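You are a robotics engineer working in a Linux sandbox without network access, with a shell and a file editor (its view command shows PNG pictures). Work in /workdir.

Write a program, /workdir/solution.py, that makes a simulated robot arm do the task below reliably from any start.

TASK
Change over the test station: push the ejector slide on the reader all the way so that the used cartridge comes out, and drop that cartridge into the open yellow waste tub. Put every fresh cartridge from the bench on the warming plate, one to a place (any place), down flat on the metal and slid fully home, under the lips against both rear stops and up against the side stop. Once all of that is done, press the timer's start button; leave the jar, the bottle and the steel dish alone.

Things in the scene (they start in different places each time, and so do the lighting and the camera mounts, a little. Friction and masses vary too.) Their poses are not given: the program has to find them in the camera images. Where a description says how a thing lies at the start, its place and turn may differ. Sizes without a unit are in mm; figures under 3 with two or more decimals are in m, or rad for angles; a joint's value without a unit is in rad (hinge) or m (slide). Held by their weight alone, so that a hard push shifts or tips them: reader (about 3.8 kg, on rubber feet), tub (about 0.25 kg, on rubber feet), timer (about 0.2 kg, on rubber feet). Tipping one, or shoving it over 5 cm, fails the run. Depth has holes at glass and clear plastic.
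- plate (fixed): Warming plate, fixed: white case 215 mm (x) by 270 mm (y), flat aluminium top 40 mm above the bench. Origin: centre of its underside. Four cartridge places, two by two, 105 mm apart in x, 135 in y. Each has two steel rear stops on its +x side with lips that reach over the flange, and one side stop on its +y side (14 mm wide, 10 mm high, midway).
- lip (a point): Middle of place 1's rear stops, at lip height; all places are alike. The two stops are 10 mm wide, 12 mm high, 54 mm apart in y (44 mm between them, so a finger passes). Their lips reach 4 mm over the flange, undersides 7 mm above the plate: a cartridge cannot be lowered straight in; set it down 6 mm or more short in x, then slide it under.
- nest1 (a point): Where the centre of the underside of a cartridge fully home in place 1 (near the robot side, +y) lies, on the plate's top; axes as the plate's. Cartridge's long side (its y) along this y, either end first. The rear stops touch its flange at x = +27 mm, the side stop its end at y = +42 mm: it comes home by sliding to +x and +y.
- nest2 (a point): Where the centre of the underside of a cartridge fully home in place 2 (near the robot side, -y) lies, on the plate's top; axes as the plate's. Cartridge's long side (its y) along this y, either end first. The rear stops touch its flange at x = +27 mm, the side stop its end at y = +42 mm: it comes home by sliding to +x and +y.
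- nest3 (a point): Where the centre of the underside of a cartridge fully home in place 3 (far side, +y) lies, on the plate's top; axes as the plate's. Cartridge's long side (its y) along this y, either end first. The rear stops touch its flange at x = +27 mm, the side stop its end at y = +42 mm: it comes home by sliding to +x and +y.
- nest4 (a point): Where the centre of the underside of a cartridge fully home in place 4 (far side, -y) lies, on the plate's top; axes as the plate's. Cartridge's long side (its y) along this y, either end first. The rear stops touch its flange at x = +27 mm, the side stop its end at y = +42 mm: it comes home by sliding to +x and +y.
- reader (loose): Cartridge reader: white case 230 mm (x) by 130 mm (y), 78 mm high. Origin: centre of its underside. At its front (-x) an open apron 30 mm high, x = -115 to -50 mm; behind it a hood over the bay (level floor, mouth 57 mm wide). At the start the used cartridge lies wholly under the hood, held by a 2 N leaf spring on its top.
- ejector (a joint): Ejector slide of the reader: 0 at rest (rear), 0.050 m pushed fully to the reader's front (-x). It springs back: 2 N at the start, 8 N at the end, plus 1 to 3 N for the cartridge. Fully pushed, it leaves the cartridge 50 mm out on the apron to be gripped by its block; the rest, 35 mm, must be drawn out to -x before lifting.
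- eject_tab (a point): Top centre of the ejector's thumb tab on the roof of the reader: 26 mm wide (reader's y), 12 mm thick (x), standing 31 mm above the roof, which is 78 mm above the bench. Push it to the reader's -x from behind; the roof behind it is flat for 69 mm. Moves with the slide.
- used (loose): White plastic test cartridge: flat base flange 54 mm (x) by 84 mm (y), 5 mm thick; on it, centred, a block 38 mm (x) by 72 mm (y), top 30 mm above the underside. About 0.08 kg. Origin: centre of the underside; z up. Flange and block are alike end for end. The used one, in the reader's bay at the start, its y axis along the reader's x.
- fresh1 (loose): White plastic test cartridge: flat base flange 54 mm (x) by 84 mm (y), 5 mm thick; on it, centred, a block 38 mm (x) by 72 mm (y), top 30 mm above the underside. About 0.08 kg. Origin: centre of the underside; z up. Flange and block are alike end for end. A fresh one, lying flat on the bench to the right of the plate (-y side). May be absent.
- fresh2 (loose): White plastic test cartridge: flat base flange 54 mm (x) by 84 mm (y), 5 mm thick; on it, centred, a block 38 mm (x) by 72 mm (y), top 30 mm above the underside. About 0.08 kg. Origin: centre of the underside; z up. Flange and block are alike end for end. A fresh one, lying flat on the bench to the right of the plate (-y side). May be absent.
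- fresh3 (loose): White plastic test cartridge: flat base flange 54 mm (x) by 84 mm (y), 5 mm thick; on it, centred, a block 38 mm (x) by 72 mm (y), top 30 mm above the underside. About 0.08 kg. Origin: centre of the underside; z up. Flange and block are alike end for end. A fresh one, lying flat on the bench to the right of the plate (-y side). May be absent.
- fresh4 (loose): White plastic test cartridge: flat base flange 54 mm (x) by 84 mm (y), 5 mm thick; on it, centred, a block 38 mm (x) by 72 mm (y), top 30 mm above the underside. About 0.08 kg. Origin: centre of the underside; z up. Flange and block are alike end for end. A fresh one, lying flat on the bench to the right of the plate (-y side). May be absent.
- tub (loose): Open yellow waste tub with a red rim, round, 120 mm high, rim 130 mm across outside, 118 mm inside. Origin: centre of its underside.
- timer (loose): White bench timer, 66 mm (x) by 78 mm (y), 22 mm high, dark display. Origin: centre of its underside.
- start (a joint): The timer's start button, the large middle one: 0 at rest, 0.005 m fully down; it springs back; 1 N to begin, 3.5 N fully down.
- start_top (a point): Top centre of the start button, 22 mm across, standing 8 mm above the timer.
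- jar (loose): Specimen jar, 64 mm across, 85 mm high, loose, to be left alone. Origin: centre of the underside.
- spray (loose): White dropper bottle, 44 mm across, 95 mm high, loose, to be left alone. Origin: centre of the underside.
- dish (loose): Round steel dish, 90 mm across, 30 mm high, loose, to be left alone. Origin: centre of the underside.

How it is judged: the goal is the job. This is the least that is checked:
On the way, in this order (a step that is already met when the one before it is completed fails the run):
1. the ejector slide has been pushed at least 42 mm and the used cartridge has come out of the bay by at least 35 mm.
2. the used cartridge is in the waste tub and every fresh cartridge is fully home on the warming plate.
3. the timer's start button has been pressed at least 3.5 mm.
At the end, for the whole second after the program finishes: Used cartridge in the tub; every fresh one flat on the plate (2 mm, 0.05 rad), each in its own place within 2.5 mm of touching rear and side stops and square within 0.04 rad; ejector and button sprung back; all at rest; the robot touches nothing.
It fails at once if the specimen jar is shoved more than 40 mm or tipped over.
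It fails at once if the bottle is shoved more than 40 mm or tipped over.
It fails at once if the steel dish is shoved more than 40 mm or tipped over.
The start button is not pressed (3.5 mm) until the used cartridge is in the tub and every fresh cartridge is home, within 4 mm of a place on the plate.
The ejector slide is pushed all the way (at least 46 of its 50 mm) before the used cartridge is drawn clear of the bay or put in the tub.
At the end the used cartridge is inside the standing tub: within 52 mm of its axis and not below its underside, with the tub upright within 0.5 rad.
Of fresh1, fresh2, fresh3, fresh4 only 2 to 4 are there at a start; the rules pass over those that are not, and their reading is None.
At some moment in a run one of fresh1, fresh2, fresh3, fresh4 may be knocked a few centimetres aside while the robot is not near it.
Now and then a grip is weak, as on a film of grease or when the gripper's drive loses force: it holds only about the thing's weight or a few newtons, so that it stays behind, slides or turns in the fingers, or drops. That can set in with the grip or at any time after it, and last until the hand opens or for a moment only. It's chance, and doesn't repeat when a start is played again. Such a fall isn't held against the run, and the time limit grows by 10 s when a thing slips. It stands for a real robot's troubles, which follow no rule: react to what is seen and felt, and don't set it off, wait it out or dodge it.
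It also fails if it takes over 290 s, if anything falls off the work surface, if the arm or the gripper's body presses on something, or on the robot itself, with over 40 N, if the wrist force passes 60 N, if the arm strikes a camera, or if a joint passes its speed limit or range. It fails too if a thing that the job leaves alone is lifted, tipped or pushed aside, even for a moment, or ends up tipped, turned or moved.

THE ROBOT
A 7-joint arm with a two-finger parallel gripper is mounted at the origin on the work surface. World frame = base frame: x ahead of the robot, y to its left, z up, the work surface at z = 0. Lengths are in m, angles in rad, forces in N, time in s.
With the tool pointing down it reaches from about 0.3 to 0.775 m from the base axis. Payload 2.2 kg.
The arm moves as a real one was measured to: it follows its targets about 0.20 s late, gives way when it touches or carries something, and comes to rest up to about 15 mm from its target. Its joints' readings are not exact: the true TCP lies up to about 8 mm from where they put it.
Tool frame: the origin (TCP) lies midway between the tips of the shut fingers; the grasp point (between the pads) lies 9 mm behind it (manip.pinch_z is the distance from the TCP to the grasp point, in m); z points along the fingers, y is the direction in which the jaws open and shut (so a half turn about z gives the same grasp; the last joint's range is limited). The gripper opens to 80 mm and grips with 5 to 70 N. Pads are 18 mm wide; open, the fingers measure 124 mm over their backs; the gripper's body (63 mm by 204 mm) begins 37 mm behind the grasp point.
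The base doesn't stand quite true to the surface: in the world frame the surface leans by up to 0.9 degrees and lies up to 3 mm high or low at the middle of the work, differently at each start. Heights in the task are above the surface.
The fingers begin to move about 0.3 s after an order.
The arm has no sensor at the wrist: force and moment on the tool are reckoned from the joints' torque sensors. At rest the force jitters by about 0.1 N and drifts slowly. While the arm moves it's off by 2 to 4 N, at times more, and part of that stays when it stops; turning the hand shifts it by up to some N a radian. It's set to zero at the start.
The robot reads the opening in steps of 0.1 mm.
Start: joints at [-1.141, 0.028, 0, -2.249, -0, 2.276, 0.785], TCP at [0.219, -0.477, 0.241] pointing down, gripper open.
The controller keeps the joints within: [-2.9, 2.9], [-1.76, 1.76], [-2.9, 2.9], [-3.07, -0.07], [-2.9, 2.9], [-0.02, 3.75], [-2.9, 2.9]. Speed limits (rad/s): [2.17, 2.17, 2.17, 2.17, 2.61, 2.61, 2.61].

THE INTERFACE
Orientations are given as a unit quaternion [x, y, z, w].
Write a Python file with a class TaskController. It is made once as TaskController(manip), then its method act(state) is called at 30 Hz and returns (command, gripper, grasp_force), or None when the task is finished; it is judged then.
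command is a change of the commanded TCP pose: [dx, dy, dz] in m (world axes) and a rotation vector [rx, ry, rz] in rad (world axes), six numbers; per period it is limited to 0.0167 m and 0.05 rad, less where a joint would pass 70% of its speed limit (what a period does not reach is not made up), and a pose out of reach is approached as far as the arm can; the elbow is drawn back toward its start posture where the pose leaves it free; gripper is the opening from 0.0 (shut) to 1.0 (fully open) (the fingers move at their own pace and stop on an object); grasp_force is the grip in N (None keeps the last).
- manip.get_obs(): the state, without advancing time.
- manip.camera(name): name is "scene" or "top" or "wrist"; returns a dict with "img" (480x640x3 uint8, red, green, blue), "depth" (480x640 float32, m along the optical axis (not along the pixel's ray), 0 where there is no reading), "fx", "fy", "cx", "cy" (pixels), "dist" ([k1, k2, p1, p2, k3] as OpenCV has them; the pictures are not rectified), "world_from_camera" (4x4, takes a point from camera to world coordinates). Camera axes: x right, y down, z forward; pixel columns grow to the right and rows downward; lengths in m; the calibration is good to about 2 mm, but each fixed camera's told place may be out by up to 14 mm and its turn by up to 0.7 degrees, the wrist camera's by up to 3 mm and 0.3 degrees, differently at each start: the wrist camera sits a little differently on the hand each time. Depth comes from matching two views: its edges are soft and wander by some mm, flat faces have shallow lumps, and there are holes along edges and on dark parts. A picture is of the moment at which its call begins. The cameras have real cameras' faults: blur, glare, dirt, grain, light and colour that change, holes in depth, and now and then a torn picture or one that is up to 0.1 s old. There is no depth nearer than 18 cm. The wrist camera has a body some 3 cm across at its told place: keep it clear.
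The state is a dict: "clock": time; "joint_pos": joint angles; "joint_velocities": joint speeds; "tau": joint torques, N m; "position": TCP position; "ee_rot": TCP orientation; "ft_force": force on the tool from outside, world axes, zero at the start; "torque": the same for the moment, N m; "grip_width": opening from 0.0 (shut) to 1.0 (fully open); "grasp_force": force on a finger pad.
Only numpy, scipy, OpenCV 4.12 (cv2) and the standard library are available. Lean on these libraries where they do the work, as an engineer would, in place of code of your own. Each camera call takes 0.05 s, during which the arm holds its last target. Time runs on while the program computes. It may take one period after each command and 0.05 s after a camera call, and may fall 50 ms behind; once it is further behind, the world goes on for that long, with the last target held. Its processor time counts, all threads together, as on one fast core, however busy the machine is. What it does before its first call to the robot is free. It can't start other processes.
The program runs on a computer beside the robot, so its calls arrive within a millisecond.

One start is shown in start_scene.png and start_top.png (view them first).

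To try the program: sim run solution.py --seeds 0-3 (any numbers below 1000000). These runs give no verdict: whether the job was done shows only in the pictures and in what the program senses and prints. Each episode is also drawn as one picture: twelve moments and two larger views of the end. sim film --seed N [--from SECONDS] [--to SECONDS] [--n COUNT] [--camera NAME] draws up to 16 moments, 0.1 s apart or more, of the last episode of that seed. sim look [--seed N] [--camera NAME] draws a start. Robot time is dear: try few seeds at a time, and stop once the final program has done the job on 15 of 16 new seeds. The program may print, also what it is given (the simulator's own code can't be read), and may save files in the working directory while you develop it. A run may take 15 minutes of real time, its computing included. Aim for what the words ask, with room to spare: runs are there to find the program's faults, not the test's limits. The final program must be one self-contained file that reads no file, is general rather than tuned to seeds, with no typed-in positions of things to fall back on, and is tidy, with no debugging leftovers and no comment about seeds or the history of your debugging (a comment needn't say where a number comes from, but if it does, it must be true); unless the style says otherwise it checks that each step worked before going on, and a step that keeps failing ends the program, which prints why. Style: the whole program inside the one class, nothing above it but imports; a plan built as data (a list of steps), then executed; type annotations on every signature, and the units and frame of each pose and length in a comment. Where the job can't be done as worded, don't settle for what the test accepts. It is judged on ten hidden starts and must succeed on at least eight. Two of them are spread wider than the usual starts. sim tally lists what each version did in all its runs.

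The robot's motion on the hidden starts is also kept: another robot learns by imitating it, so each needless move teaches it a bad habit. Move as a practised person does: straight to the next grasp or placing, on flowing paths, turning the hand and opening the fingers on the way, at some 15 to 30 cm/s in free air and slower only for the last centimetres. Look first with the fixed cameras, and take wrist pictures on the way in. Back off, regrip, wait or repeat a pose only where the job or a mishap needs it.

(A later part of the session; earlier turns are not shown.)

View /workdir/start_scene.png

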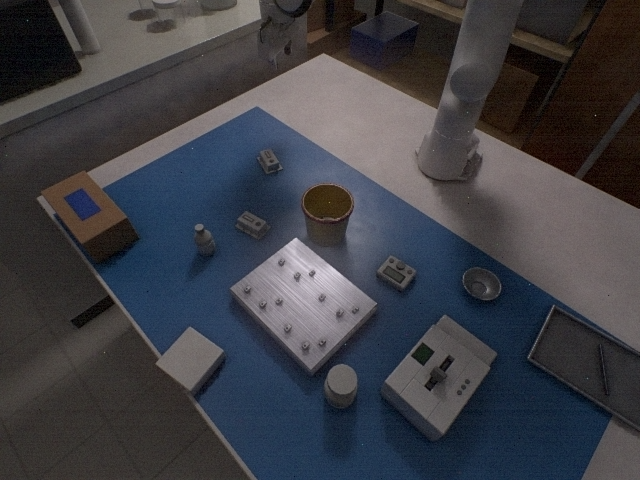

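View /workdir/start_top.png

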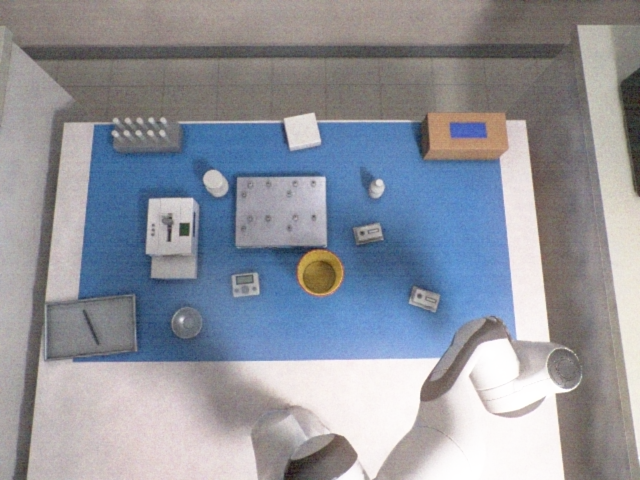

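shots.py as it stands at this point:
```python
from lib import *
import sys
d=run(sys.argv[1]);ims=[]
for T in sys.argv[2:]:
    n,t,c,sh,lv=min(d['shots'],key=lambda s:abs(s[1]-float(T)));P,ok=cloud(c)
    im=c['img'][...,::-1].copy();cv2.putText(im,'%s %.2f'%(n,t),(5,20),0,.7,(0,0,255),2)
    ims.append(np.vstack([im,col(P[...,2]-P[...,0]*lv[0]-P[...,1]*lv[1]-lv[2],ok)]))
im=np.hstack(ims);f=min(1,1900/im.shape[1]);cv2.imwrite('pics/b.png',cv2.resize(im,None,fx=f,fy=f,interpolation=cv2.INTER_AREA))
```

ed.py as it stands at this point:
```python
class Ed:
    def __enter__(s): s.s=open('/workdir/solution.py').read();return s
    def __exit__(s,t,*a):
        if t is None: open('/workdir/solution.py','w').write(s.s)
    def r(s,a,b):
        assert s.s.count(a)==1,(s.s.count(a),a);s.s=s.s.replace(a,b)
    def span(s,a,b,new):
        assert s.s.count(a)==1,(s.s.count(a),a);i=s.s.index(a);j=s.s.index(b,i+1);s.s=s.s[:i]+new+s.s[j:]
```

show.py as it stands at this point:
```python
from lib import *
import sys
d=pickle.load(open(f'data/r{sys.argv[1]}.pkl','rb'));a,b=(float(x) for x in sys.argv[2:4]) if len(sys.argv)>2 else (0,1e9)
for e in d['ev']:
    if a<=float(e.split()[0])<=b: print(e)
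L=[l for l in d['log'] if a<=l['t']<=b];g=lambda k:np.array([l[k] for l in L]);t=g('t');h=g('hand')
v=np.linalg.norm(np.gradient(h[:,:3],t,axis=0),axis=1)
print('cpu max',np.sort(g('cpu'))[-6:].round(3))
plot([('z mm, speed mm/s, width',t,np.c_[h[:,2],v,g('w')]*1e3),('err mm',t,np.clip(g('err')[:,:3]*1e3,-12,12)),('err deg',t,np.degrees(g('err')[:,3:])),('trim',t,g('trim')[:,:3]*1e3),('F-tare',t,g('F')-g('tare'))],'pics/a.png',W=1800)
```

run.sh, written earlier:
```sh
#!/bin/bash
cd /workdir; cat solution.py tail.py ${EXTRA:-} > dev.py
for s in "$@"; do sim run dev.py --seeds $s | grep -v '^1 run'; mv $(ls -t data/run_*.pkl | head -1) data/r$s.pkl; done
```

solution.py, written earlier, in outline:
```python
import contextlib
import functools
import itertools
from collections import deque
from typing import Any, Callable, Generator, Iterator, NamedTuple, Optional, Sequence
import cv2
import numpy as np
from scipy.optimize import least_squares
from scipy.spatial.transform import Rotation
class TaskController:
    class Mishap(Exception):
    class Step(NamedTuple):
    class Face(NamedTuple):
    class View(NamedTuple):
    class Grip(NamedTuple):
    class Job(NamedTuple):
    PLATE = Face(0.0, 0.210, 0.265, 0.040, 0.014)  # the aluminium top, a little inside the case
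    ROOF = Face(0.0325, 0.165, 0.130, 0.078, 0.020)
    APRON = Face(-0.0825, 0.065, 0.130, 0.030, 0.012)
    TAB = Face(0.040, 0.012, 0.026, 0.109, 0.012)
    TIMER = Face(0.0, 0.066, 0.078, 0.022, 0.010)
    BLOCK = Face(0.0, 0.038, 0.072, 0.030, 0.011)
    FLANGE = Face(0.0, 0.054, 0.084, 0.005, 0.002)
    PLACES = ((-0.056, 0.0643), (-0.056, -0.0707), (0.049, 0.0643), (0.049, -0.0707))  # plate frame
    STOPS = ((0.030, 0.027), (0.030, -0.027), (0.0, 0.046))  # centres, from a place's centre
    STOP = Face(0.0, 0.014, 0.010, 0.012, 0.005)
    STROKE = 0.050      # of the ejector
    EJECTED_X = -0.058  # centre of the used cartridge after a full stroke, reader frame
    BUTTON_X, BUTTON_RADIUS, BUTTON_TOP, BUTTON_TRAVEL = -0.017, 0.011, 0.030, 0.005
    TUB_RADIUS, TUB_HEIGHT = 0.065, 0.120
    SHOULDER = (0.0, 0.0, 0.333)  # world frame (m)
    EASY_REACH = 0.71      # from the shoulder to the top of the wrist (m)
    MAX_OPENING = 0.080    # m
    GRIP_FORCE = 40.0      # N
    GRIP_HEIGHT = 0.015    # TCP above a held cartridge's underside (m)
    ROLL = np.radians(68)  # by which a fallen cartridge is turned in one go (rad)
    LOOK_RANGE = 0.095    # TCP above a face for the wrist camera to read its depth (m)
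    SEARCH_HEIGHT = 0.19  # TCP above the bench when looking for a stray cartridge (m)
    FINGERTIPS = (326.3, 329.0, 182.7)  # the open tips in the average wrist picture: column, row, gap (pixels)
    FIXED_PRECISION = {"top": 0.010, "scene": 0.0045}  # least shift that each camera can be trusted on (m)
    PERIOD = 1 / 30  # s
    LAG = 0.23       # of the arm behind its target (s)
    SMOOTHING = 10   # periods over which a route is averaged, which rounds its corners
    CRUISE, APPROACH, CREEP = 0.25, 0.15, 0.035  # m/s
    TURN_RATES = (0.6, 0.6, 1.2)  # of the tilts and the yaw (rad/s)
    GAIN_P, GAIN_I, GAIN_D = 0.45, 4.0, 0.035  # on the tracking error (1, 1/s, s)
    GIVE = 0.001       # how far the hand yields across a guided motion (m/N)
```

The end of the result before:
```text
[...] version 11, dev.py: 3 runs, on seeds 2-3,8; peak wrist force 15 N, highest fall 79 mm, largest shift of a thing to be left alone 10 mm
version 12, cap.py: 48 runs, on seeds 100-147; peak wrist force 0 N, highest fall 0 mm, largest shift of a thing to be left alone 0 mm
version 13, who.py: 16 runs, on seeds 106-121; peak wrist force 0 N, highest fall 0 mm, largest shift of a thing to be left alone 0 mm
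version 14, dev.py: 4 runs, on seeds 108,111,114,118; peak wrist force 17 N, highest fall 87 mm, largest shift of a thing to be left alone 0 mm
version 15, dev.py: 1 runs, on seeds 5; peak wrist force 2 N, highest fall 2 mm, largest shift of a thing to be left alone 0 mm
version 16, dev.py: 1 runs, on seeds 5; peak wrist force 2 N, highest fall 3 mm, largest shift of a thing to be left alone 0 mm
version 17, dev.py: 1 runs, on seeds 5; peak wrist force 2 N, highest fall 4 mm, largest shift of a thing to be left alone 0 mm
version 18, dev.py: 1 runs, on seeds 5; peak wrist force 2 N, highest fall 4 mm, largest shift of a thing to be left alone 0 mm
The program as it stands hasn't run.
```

```bash
cd /workdir && cat lib.py; python3 shots.py 5 11.2 14.5
```

View /workdir/pics/b.png

```text
import pickle,cv2,numpy as np
def load(i): return pickle.load(open(f'data/s{i}.pkl','rb'))
def cloud(c):
    K=np.array([[c['fx'],0,c['cx']],[0,c['fy'],c['cy']],[0,0,1]])
    u,v=np.meshgrid(np.arange(640.),np.arange(480.))
    r=cv2.undistortPoints(np.stack([u,v],-1).reshape(-1,1,2),K,np.asarray(c['dist'])).reshape(480,640,2)
    P=np.concatenate([r,np.ones((480,640,1))],-1)*c['depth'][...,None]
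    T=c['world_from_camera']
    return P@T[:3,:3].T+T[:3,3], c['depth']>0
def col(z,ok,lo=-.01,hi=.13):
    im=cv2.applyColorMap(np.clip((z-lo)/(hi-lo)*255,0,255).astype(np.uint8),cv2.COLORMAP_TURBO); im[~ok]=0; return im
def plane(P,ok):
    m=ok&(P[...,0]>.2)&(P[...,0]<.8)&(abs(P[...,1])<.55)&(abs(P[...,2])<.04)
    Q=P[m][::7];A=np.c_[Q[:,:2],np.ones(len(Q))];c=np.array([0,0,np.median(Q[:,2])])
    for t in(.02,.012,.007,.005,.004):
        k=abs(Q[:,2]-A@c)<t;c=np.linalg.lstsq(A[k],Q[k,2],rcond=None)[0]
    return c
def ortho(c,res=.002):
    P,ok=cloud(c);pl=plane(P,ok);h=P[...,2]-P[...,0]*pl[0]-P[...,1]*pl[1]-pl[2]
    i=((.85-P[...,0])/res).astype(int);j=((.55-P[...,1])/res).astype(int)
    H,W=int(.7/res),int(1.1/res);m=ok&(i>=0)&(i<H)&(j>=0)&(j<W)&(h<.2)
    o=np.argsort(h[m]);Z=np.full((H,W),-1.);I=np.zeros((H,W,3),np.uint8)
    Z[i[m][o],j[m][o]]=h[m][o];I[i[m][o],j[m][o]]=c['img'][m][o]
    return Z,I,pl
def plot(series,path,W=1500,Hh=220):
    out=[]
    for name,t,ys in series:
        im=np.full((Hh,W,3),255,np.uint8);ys=np.array(ys).reshape(len(t),-1);lo,hi=ys.min(),ys.max()+1e-9
        X=(t-t[0])/(t[-1]-t[0])*(W-60)+50
        for s in range(int(t[0])+1,int(t[-1])+1):
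            x=int(np.interp(s,t,X));cv2.line(im,(x,0),(x,Hh),(230,230,230));cv2.putText(im,str(s),(x,Hh-2),0,.35,(0,0,0))
        Y=lambda v:Hh-12-(v-lo)/(hi-lo)*(Hh-24)
        for v in np.linspace(lo,hi,6): cv2.putText(im,'%.1f'%v,(0,int(Y(v))+4),0,.4,(0,0,0))
        cv2.line(im,(50,int(Y(0))),(W,int(Y(0))),(150,150,150))
        for k in range(ys.shape[1]): cv2.polylines(im,[np.c_[X,Y(ys[:,k])].astype(np.int32)],False,[(0,0,255),(0,160,0),(255,0,0),(0,0,0)][k%4],1,cv2.LINE_AA)
        cv2.putText(im,name,(60,14),0,.5,(0,0,0));out.append(im)
    cv2.imwrite(path,np.vstack(out))
from scipy.spatial.transform import Rotation as R
DH=[(0,.333,0),(0,0,-np.pi/2),(0,.316,np.pi/2),(.0825,0,np.pi/2),(-.0825,.384,-np.pi/2),(0,0,np.pi/2),(.088,0,np.pi/2)]
def fk(q):
    T=np.eye(4);Z=[];O=[]
    for (a,d,al),t in zip(DH,q):
        ca,sa,c,s=np.cos(al),np.sin(al),np.cos(t),np.sin(t)
        T=T@np.array([[c,-s,0,a],[s*ca,c*ca,-sa,-d*sa],[s*sa,c*sa,ca,d*ca],[0,0,0,1]]);Z.append(T[:3,2]);O.append(T[:3,3])
    p=T[:3,3]+T[:3,2]*(.107+.1122);Z=np.array(Z)
    return p,np.vstack([np.cross(Z,p-np.array(O)).T,Z.T])
def run(i):
    d=pickle.load(open(f'data/r{i}.pkl','rb'))
    for s in d['shots']:
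        c=s[2];c['img']=cv2.imdecode(c['img'],1);c['depth']=cv2.imdecode(c['depth'],-1).astype(np.float32)/2e4
    return d
class One:
    def camera(s,n): return s.c
```

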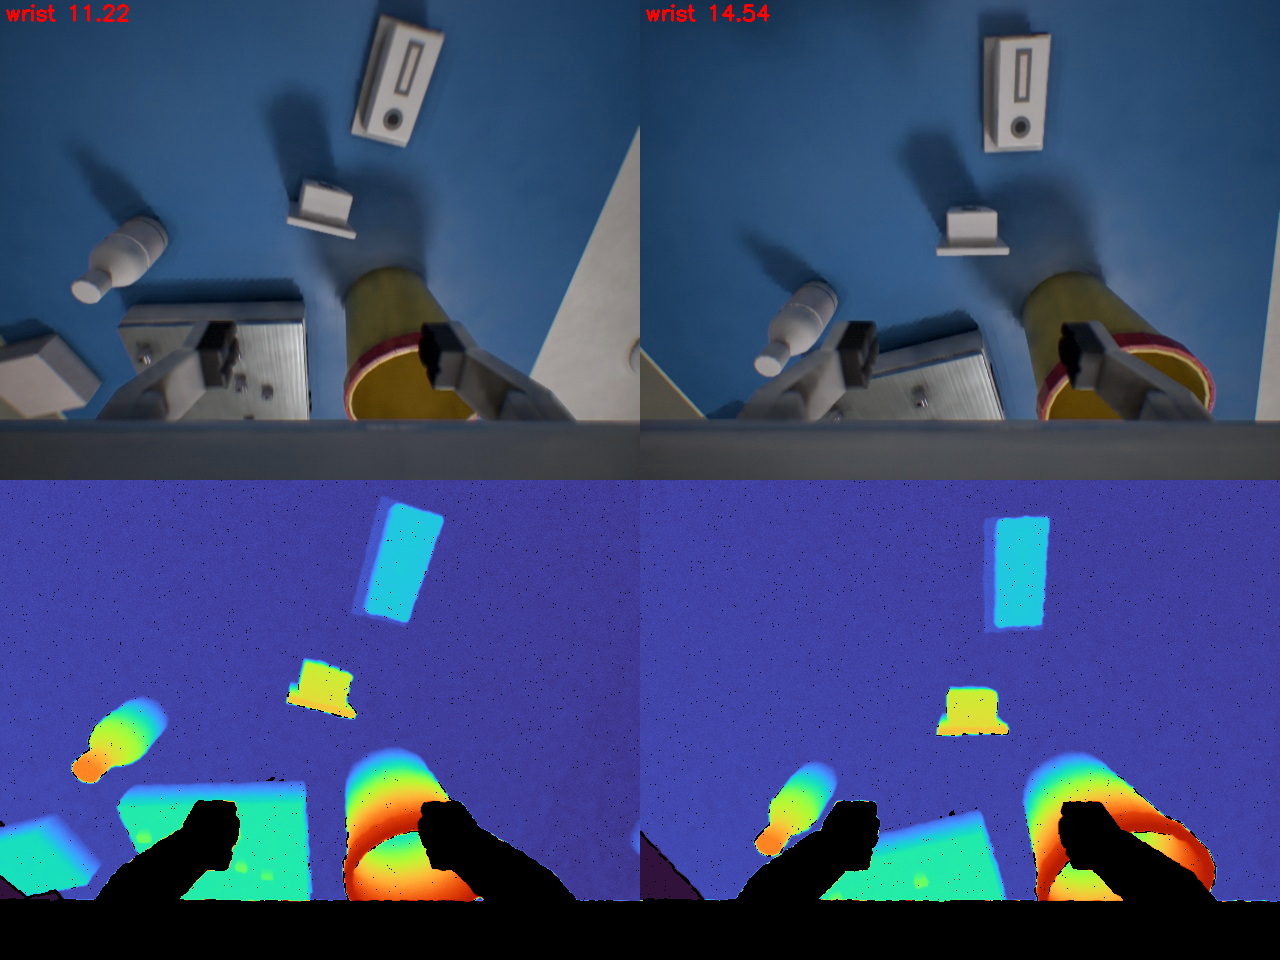

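```bash
cd /workdir && python3 - <<'E'
from ed import Ed
with Ed() as e:
    e.r('''        centre = (x, y, np.percentile(points[:, 2], 70) - 0.015)
        rests = [(0, 0), (180, 0), (0, 108), (0, -108), (103, 0), (-103, 0)]  # turns about x and y (degrees)
        starts = [np.r_[centre, Rotation.from_euler("xyz", (*rest, degrees + turn), degrees=True).as_rotvec()]
                  for rest in rests for turn in (0, 90)]
''','''        top = np.percentile(points[:, 2], 70)
        # The ways it can rest: turns about x and y (degrees), and the depth of its middle below its top (m).
        rests = [(0, 0, 0.015), (180, 0, 0.015), (0, 108, 0.018), (0, -108, 0.018), (103, 0, 0.036), (-103, 0, 0.036)]
        starts = [np.r_[x, y, top - depth, Rotation.from_euler("xyz", (*tilts, degrees + turn), True).as_rotvec()]
                  for *tilts, depth in rests for turn in (0, 90)]
''')
E
cat > fit.py <<'E'
from lib import *
import sys,time
from solution import TaskController as TC
d=run(sys.argv[1]);m=One();c=TC(m)
for k,v in d['obj'].items(): setattr(c,k,v)
c.filled=[];c.whereabouts=np.array([.5,-.25])
T=np.array([l['t'] for l in d['log']])
c.slope=d['shots'][10][4][:2]
for n,t,s,sh,lv in d['shots']:
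    if n!='wrist' or t<float(sys.argv[2]) or t>float(sys.argv[3]): continue
    m.c=s;c.shift=sh;c.level=lv;c.state={'position':d['log'][np.searchsorted(T,t)]['hand'][:3]}
    v=c._view('wrist',sh);t0=time.process_time();l=c._lumps(v,.007)[0];r=c._fit_cartridge(v,l[::max(len(l)//400,1)])
    print('%.2f'%t,None if r is None else ((r[:3,3]*1e3).round(1),r[2,:3].round(2),r[:2,0].round(2)),'%.2f'%(time.process_time()-t0))
E
python3 fit.py 5 11 17
```

```text
11.22 (array([ 507. , -235.4,   42.1]), array([ 0.01, -0.97, -0.26]), array([-0.96,  0.29])) 0.23
11.39 (array([ 507.4, -235. ,   42.2]), array([ 0.  , -0.97, -0.26]), array([-0.96,  0.3 ])) 0.23
11.67 (array([ 507.7, -235. ,   42. ]), array([ 0.01, -0.97, -0.25]), array([-0.95,  0.31])) 0.23
11.82 (array([ 507.4, -234.6,   42.1]), array([ 0.01, -0.97, -0.25]), array([-0.96,  0.3 ])) 0.15
12.93 (array([ 510.1, -230.9,   35.9]), array([-0.04, -0.97, -0.23]), array([-0.95,  0.3 ])) 0.18
13.79 (array([ 507.7, -233.1,   42.3]), array([-0.  , -0.97, -0.26]), array([-0.96,  0.27])) 0.18
13.94 (array([ 507.1, -234. ,   42. ]), array([-0.  , -0.97, -0.25]), array([-0.96,  0.28])) 0.21
14.09 (array([ 507.5, -234.4,   42.1]), array([ 0.01, -0.97, -0.25]), array([-0.96,  0.29])) 0.21
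14.25 (array([ 506.7, -234.5,   42.1]), array([-0.  , -0.97, -0.25]), array([-0.96,  0.28])) 0.21
14.39 (array([ 506.7, -234.9,   42. ]), array([ 0.  , -0.97, -0.25]), array([-0.96,  0.29])) 0.22
14.54 (array([ 506.1, -234.7,   42. ]), array([-0.01, -0.97, -0.25]), array([-0.96,  0.28])) 0.18
14.68 (array([ 506.1, -234.8,   41.9]), array([-0.  , -0.97, -0.25]), array([-0.96,  0.28])) 0.24
14.82 (array([ 506.2, -234.6,   42.1]), array([-0.  , -0.97, -0.25]), array([-0.96,  0.28])) 0.21
14.97 (array([ 506.3, -234.7,   42. ]), array([ 0.  , -0.97, -0.25]), array([-0.96,  0.28])) 0.19
15.11 (array([ 506. , -234.7,   41.9]), array([ 0.  , -0.97, -0.25]), array([-0.96,  0.28])) 0.17
15.26 (array([ 506.2, -234.8,   42. ]), array([-0.  , -0.97, -0.25]), array([-0.96,  0.28])) 0.15
15.40 (array([ 506.4, -234.8,   42. ]), array([-0.01, -0.97, -0.25]), array([-0.96,  0.28])) 0.16
15.53 (array([ 506. , -234.9,   41.9]), array([-0.  , -0.97, -0.25]), array([-0.96,  0.28])) 0.16
15.68 (array([ 506.2, -234.7,   42.1]), array([-0.  , -0.97, -0.25]), array([-0.96,  0.28])) 0.16
15.83 (array([ 506.5, -234.8,   42.1]), array([-0.  , -0.97, -0.25]), array([-0.96,  0.29])) 0.19
15.99 (array([ 506.6, -235.2,   41.9]), array([-0.01, -0.97, -0.24]), array([-0.96,  0.29])) 0.14
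16.12 (array([ 506.6, -235. ,   42. ]), array([-0.  , -0.97, -0.25]), array([-0.96,  0.29])) 0.15
16.21 (array([ 506.8, -235.2,   42. ]), array([ 0.  , -0.97, -0.25]), array([-0.95,  0.3 ])) 0.17
16.39 (array([ 506.6, -235.2,   41.9]), array([ 0.01, -0.97, -0.25]), array([-0.95,  0.3 ])) 0.20
16.55 (array([ 507.1, -235.4,   42. ]), array([ 0.01, -0.97, -0.25]), array([-0.95,  0.31])) 0.17
```

```bash
cd /workdir && EXTRA=flip.py ./run.sh 5; python3 show.py 5 | grep -v -e trace -e see_plate | cut -c1-170 | head -120
```

```text
seed 5: stopped at 51.28 s: the force at the wrist passed 60 N (51.28 s, 1.01 s of it while the program computed)
  peaks (forces smoothed over 0.04 s; joint_speed as a share of its limit): {'wrist_N': 60.02, 'joint_speed': 0.47}
seed 5 drawn, picture: /workdir/pics/film_106_5.png
1.97   FIT 416 [ 536. -385.   29.] (array([ 536.7, -379.9,    0. ]), array([0., 0., 1.]), 178)
2.05   FIT 443 [ 536. -385.   29.] (array([ 537. , -380.3,    0. ]), array([0., 0., 1.]), 177)
2.05 > _grasp 0.038 0.12
4.72 < _grasp [ 539.1 -386.1   12.6] F [ 0.4 -0.8  1.4] w 37.6
4.72 > _set_aside
9.09 < _set_aside [ 504.9 -242.1   41.7] F [0.  0.2 0.4] w 60.7
9.09 > _search
11.22   FIT 487 [ 499. -255.   74.] None
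11.39   FIT 429 [ 499. -255.   74.] None
11.67   FIT 410 [ 500. -255.   74.] None
11.82   FIT 408 [ 499. -255.   74.] None
12.93   FIT 404 [ 504. -231.   46.] (array([ 508.2, -228.6,   36.4]), array([ 0.  ,  0.97, -0.24]), -17)
12.93 < _search [ 425.  -104.6  193.1] F [ 0.1  1.  -0.1] w 80.0
13.79   FIT 437 [ 500. -253.   74.] None
13.94   FIT 432 [ 499. -254.   74.] None
14.09   FIT 451 [ 500. -254.   74.] None
14.25   FIT 441 [ 499. -255.   74.] None
14.39   FIT 421 [ 499. -255.   74.] None
14.54   FIT 403 [ 499. -255.   74.] None
14.68   FIT 422 [ 499. -255.   74.] None
14.82   FIT 434 [ 499. -255.   74.] None
14.97   FIT 433 [ 499. -255.   74.] None
15.11   FIT 435 [ 498. -255.   74.] None
15.26   FIT 422 [ 499. -255.   74.] None
15.40   FIT 424 [ 499. -255.   74.] None
15.53   FIT 431 [ 499. -255.   74.] None
15.68   FIT 412 [ 499. -255.   74.] None
15.83   FIT 487 [ 499. -255.   74.] None
15.99   FIT 448 [ 499. -255.   74.] None
16.12   FIT 423 [ 498. -255.   74.] None
16.21   FIT 418 [ 498. -255.   74.] None
16.39   FIT 506 [ 498. -255.   74.] None
16.55   FIT 465 [ 499. -255.   74.] None
16.69 > _back_off
16.69 < _back_off [ 493.2 -248.2  208.4] F [0. 0. 0.] w 80.0
16.69 > _search
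17.19   FIT 401 [ 499. -255.   74.] None
17.32   FIT 451 [ 499. -255.   74.] None
17.70   FIT 427 [ 499. -255.   74.] None
17.86   FIT 445 [ 499. -254.   74.] None
18.98   FIT 428 [ 500. -243.   59.] (array([ 507.7, -229.9,   41.9]), array([ 0.  , -0.97, -0.24]), 163)
18.98 < _search [ 424.1 -104.7  193.2] F [-0.6  0.6  0.8] w 80.0
19.82   FIT 408 [ 499. -253.   74.] None
19.90   FIT 490 [ 499. -254.   74.] None
20.07   FIT 407 [ 499. -254.   74.] None
20.21   FIT 425 [ 499. -254.   74.] None
20.34   FIT 403 [ 499. -255.   74.] None
20.48   FIT 482 [ 498. -255.   74.] None
20.62   FIT 488 [ 498. -255.   74.] None
20.79   FIT 487 [ 498. -255.   74.] None
20.95   FIT 495 [ 499. -255.   74.] None
21.11   FIT 403 [ 499. -255.   74.] None
21.24   FIT 408 [ 499. -255.   74.] None
21.32   FIT 411 [ 499. -255.   74.] None
21.47   FIT 500 [ 499. -255.   74.] None
21.62   FIT 478 [ 499. -255.   74.] None
21.77   FIT 453 [ 499. -255.   74.] None
21.92   FIT 417 [ 499. -255.   74.] None
22.06   FIT 527 [ 498. -255.   74.] None
22.23   FIT 506 [ 498. -255.   74.] None
22.38   FIT 488 [ 498. -255.   74.] None
22.54   FIT 462 [ 498. -255.   74.] None
22.69 > _back_off
22.69 < _back_off [ 493.  -249.7  213.4] F [0. 0. 0.] w 80.0
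22.69 end
cpu max [0.239 0.241 0.243 0.246 0.249 0.573]
ls: cannot access 'data/run_*.pkl': No such file or directory
mv: missing destination file operand after 'data/r5.pkl'
Try 'mv --help' for more information.
```

```bash
cd /workdir && sim film --seed 5 --from 44 --to 51.3 --n 12
```

View /workdir/pics/film_106_5.png

```text
picture: /workdir/pics/part_3_5.png
```

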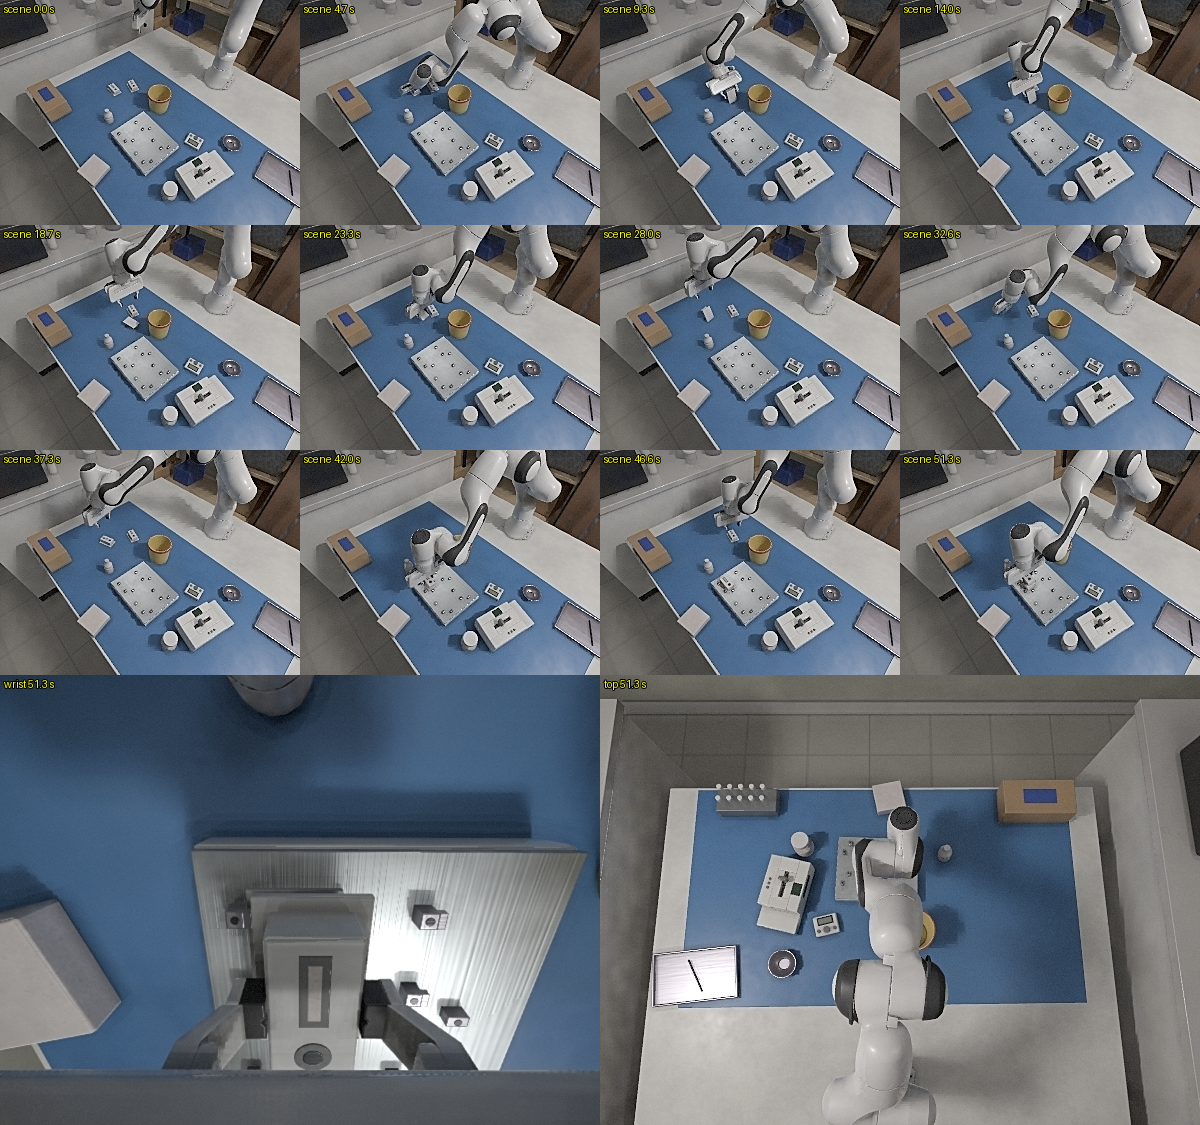

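```bash
cd /workdir && sim film --seed 5 --from 50.1 --to 51.3 --n 12 --camera wrist; python3 show.py 118 | grep -A14 -m1 'trace PLATE.*h' | cut -c1-150
```

View /workdir/pics/part_4_5.png

```text
picture: /workdir/pics/part_4_5.png
18.57   trace PLATE [1.6 5.9] 0.8 z 7.2 h [564.  46. 132.]
18.57   see_plate [3.3 4.7]
18.65   trace PLATE None h [570.  63. 134.]
18.65   see_plate [3.7 4.6]
18.65 register [4.  4.4] dyaw 0.8 tilt [24.2 -4.9]
18.65 > _touch_down
19.93 < _touch_down [581.5  86.3  55. ] F [-1.2 -0.2  6.2] w 37.6
19.93 > _slide_home
19.93 > _push
20.73 < _push [594.1  92.6  55.3] F [-8.  -6.2  4.9] w 37.4
20.73 < _slide_home [594.1  92.6  55.3] F [-8.  -6.2  4.9] w 37.4
20.73 SEAT [0.5 0.5 0.3]
20.73 > _let_go
21.13 < _let_go [595.3  93.4  55.7] F [-1.5 -1.5  0.1] w 43.6
21.13 > _check_home 0
```

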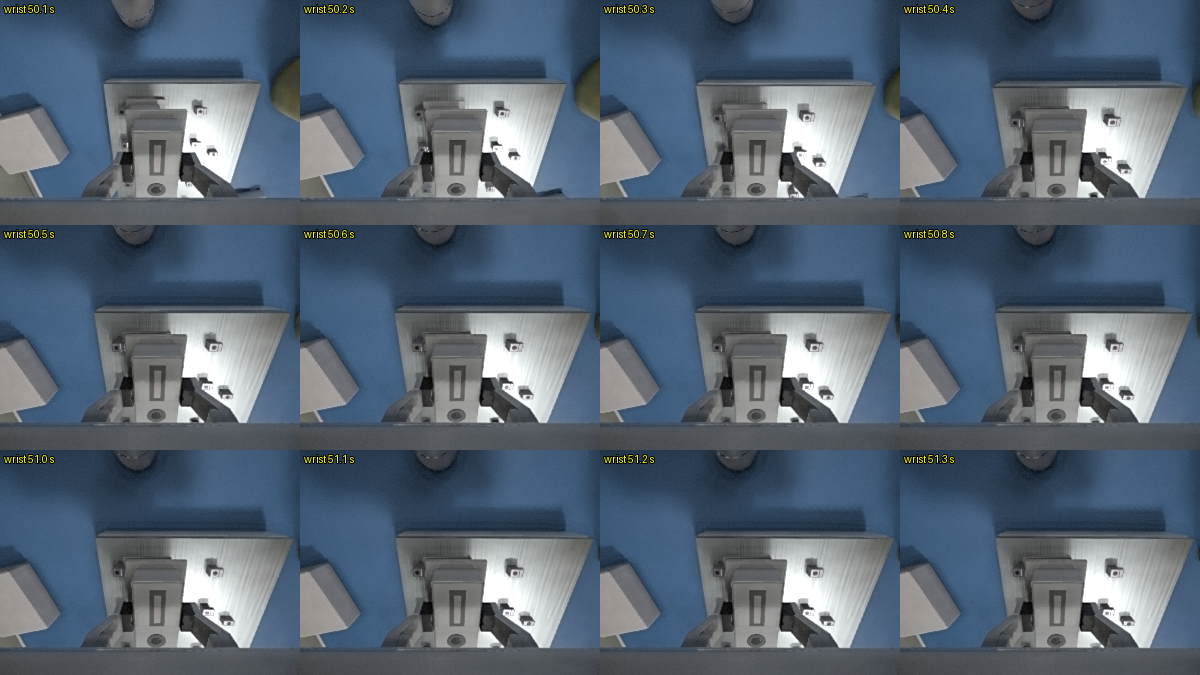

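```bash
cd /workdir && ls data/r*.pkl; python3 - <<'E'
import pickle,glob,numpy as np
for f in sorted(glob.glob('data/r*.pkl')):
    L=pickle.load(open(f,'rb'))['log']
    F=np.array([l['F'] for l in L]);T=np.array([l['tare'] for l in L]);c=np.array([l['contact'] for l in L]);t=np.array([l['t'] for l in L])
    n=np.linalg.norm(F,axis=1);k=np.argmax(n*~c)
    print(f,'free raw max %.1f at %.1f'%(n[k],t[k]),'tare max %.1f'%np.linalg.norm(T,axis=1).max(),'rel %.1f'%(np.linalg.norm(F-T,axis=1)*~c).max(),'contact raw %.1f'%(n*c).max(), 'z free',F[~c,2].min().round(1),F[~c,2].max().round(1),'relz',(F-T)[~c,2].max().round(1))
E
```

```text
data/r0.pkl
data/r1.pkl
data/r108.pkl
data/r111.pkl
data/r114.pkl
data/r118.pkl
data/r2.pkl
data/r3.pkl
data/r4.pkl
data/r5.pkl
data/r6.pkl
data/r7.pkl
data/r8.pkl
data/r0.pkl free raw max 13.4 at 11.1 tare max 11.0 rel 6.6 contact raw 19.3 z free -10.5 2.1 relz 2.9
data/r1.pkl free raw max 11.2 at 35.1 tare max 10.4 rel 5.5 contact raw 18.8 z free -3.8 3.1 relz 1.7
data/r108.pkl free raw max 6.7 at 34.9 tare max 5.1 rel 4.2 contact raw 17.3 z free -5.5 1.8 relz 2.2
data/r111.pkl free raw max 6.9 at 16.5 tare max 5.6 rel 5.4 contact raw 18.7 z free -3.8 3.9 relz 2.0
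data/r114.pkl free raw max 9.0 at 16.8 tare max 7.8 rel 6.7 contact raw 15.9 z free -5.2 1.8 relz 2.2
data/r118.pkl free raw max 5.7 at 44.9 tare max 4.3 rel 6.2 contact raw 23.3 z free -4.9 2.8 relz 2.2
data/r2.pkl free raw max 6.5 at 5.2 tare max 3.9 rel 4.5 contact raw 13.2 z free -4.1 3.6 relz 1.9
data/r3.pkl free raw max 8.4 at 27.9 tare max 7.0 rel 4.9 contact raw 16.1 z free -5.7 2.0 relz 4.7
data/r4.pkl free raw max 12.0 at 40.6 tare max 10.9 rel 6.9 contact raw 22.3 z free -3.9 3.2 relz 2.1
data/r5.pkl free raw max 8.1 at 10.1 tare max 7.2 rel 2.5 contact raw 3.4 z free -4.8 2.0 relz 1.6
data/r6.pkl free raw max 12.4 at 47.1 tare max 10.4 rel 6.2 contact raw 14.1 z free -4.5 4.9 relz 4.3
data/r7.pkl free raw max 9.4 at 56.3 tare max 7.3 rel 7.5 contact raw 17.3 z free -6.1 5.2 relz 3.5
data/r8.pkl free raw max 17.3 at 32.4 tare max 15.1 rel 6.6 contact raw 22.8 z free -4.5 2.8 relz 1.8
```

```bash
cd /workdir && python3 - <<'E'
from ed import Ed
with Ed() as e:
    e.r('''    BUMP_FORCE = 16.0  # sudden force that stops a free move (N)
    JAM_FORCE = 32.0   # force that stops a move in contact (N)
''','''    BUMP_FORCE = 13.0  # sudden or upward force that stops a free move (N)
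    JAM_FORCE = 32.0   # force that stops any move (N)
''')
    e.r('''        if np.linalg.norm(self.force - self.tare) > (self.JAM_FORCE if self.in_contact else self.BUMP_FORCE):
            raise''','''        bumped = not self.in_contact and max(np.linalg.norm(self.force - self.tare), self.force[2]) > self.BUMP_FORCE
        if bumped or np.linalg.norm(self.force) > self.JAM_FORCE:
            raise''')
    e.r('''            with contextlib.suppress(self.Mishap):
''','''            clear = self.carrot + [0, 0, 0.04, 0, 0, 0]
            self._go((clear, self.APPROACH))
            yield from self._until(lambda: self._hand()[2] > clear[2] - 0.01, 1.5, guarded=False)
            with contextlib.suppress(self.Mishap):
''')
E
cat > block.py <<'E'

Logged=TaskController
class TaskController(Logged):
    def __init__(s,m):
        super().__init__(m);s.plan[1:3]=[];s.hid=0
    def _load(s,job):
        if len(s.filled)==1 and not s.hid:
            s.hid=1;p=s.filled.pop();job=job._replace(place=p)
        yield from super()._load(job)
E
EXTRA=block.py ./run.sh 5; python3 show.py 5 | grep -v -e trace -e see_plate | cut -c1-170 | head -120
```

```text
seed 5: ran (43.36 s, 0.61 s of it while the program computed)
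  peaks (forces smoothed over 0.04 s; joint_speed as a share of its limit): {'wrist_N': 27.29, 'joint_speed': 0.42}
  printed:
    16.1 s, load the warming plate, try 1: the hand ran into something
    Done: used cartridge in the tub, 2 fresh ones home, timer started.
seed 5 drawn, picture: /workdir/pics/film_107_5.png
1.77 register [ 2.7 -4.8] dyaw 0.8 tilt [ 13.7 -16. ]
1.77 > _grasp 0.038 0.0
3.68 < _grasp [ 429.2 -325.    14.3] F [-0.1  0.1 -1.4] w 37.6
5.95 register [2.1 7.3] dyaw 1.8 tilt [22.7 -2.4]
5.95 > _touch_down
7.30 < _touch_down [571.8  76.5  54.8] F [-3.2 -1.   4.7] w 37.4
7.30 > _slide_home
7.30 > _push
8.13 < _push [584.1  82.   54.6] F [-9.3 -5.8  5.4] w 37.6
8.13 < _slide_home [584.1  82.   54.6] F [-9.3 -5.8  5.4] w 37.6
8.13 SEAT [ 0.5 -1.4 -0.4]
8.13 > _let_go
8.53 < _let_go [583.9  83.6  54.6] F [-2.4 -0.7 -0.3] w 43.6
8.53 > _check_home 0
9.40 < _check_home [587.4  61.1 156.4] F [-0.2 -0.3  0.5] w 53.9
11.30 register [-3.2 -6. ] dyaw -1.3 tilt [ 15.5 -15.6]
11.30 > _grasp 0.038 0.0
13.25 < _grasp [ 539.2 -377.5   14.9] F [-0.9 -0.8  0.4] w 37.4
15.43 register [3.1 6.3] dyaw 0.2 tilt [22.3 -3.3]
15.43 > _touch_down
16.15 !! _touch_down the hand ran into something
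16.15 > _back_off
16.78 > _set_aside
20.78 < _set_aside [ 514.2 -240.4   17.3] F [-0.1 -0.2  0.2] w 60.5
21.62 < _back_off [ 520.6 -241.    93.6] F [0. 0. 0.] w 61.9
21.62 > _search
22.18   FIT 450 [ 513. -244.   30.] (array([ 512.5, -241.1,    0. ]), array([0., 0., 1.]), 179)
22.18 < _search [ 510.2 -238.7  181.4] F [-0.4  0.6  0.4] w 79.3
22.18 > _search
24.16   FIT 403 [583.  76.  69.] (array([583.1,  81.5,  40. ]), array([0., 0., 1.]), 179)
24.16 < _search [577.1  57.  191.4] F [-0.8 -0.1  0.3] w 80.0
24.16   FIT 417 [583.  77.  69.] (array([583.2,  81.7,  40. ]), array([0., 0., 1.]), 179)
24.43   FIT 414 [583.  77.  69.] (array([583.4,  81.2,  40. ]), array([0., 0., 1.]), 179)
24.43 register [ 0.1 -1.1] dyaw -0.0 tilt [23.2 -3.2]
24.43 > _grasp 0.038 0.0
26.51 < _grasp [583.1  81.8  55.4] F [ 0.6  0.5 -0.5] w 37.4
26.51 > _slide_home
26.51 > _push
27.18 < _push [584.5  82.1  55.7] F [-8.1 -5.9  4.6] w 37.4
27.18 < _slide_home [584.5  82.1  55.7] F [-8.1 -5.9  4.6] w 37.4
27.18 SEAT [ 1.1 -1.1  0.7]
27.18 > _let_go
27.57 < _let_go [586.2  83.9  56.3] F [-0.1 -0.1 -0.4] w 43.6
27.57 > _check_home 0
28.44 < _check_home [587.1  60.  157.6] F [ 0.2 -0.3  1.9] w 53.9
29.84 register [1.7 2. ] dyaw -0.1 tilt [ 18.4 -12.3]
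29.84 > _grasp 0.038 0.0
31.79 < _grasp [ 513.8 -241.5   14.4] F [-1.  -0.7 -0.5] w 37.4
33.17 register [-4.6 -4.5] dyaw -0.0 tilt [21.5 -8.8]
33.17 > _touch_down
34.52 < _touch_down [672.9 -61.2  55. ] F [-0.9  0.9  4.9] w 37.4
34.52 > _slide_home
34.52 > _push
35.62 < _push [686.5 -54.6  55.4] F [-9.2 -5.8  5.7] w 37.4
35.62 < _slide_home [686.5 -54.6  55.4] F [-9.2 -5.8  5.7] w 37.4
35.62 SEAT [ 1.2 -0.3  0.4]
35.62 > _let_go
36.02 < _let_go [688.3 -52.6  55.9] F [-1.5 -0.1  0.5] w 43.6
36.02 > _check_home 3
36.89 < _check_home [676.5 -41.4 157. ] F [-1.6 -0.5  0.4] w 53.9
36.89 > _start_timer
38.69 register [3.4 6.3] dyaw -14.6 tilt [23.8  2.2]
39.31 > _audit
39.48 < _audit [431.8 172.8  70.3] F [-0.5  0.2 -0.4] w 0.4
40.64 > _push
40.84 < _push [439.9 179.5  22.5] F [-3.7 -2.3 13.8] w 0.4
41.67 < _start_timer [442.7 180.9  93.4] F [ 1.6  0.3 -1.5] w 0.4
41.67 > _audit
41.84 < _audit [437.6 178.4 104.9] F [ 1.1  0.3 -0.3] w 0.4
41.84 end
cpu max [0.064 0.068 0.2   0.255 0.448 0.56 ]
```

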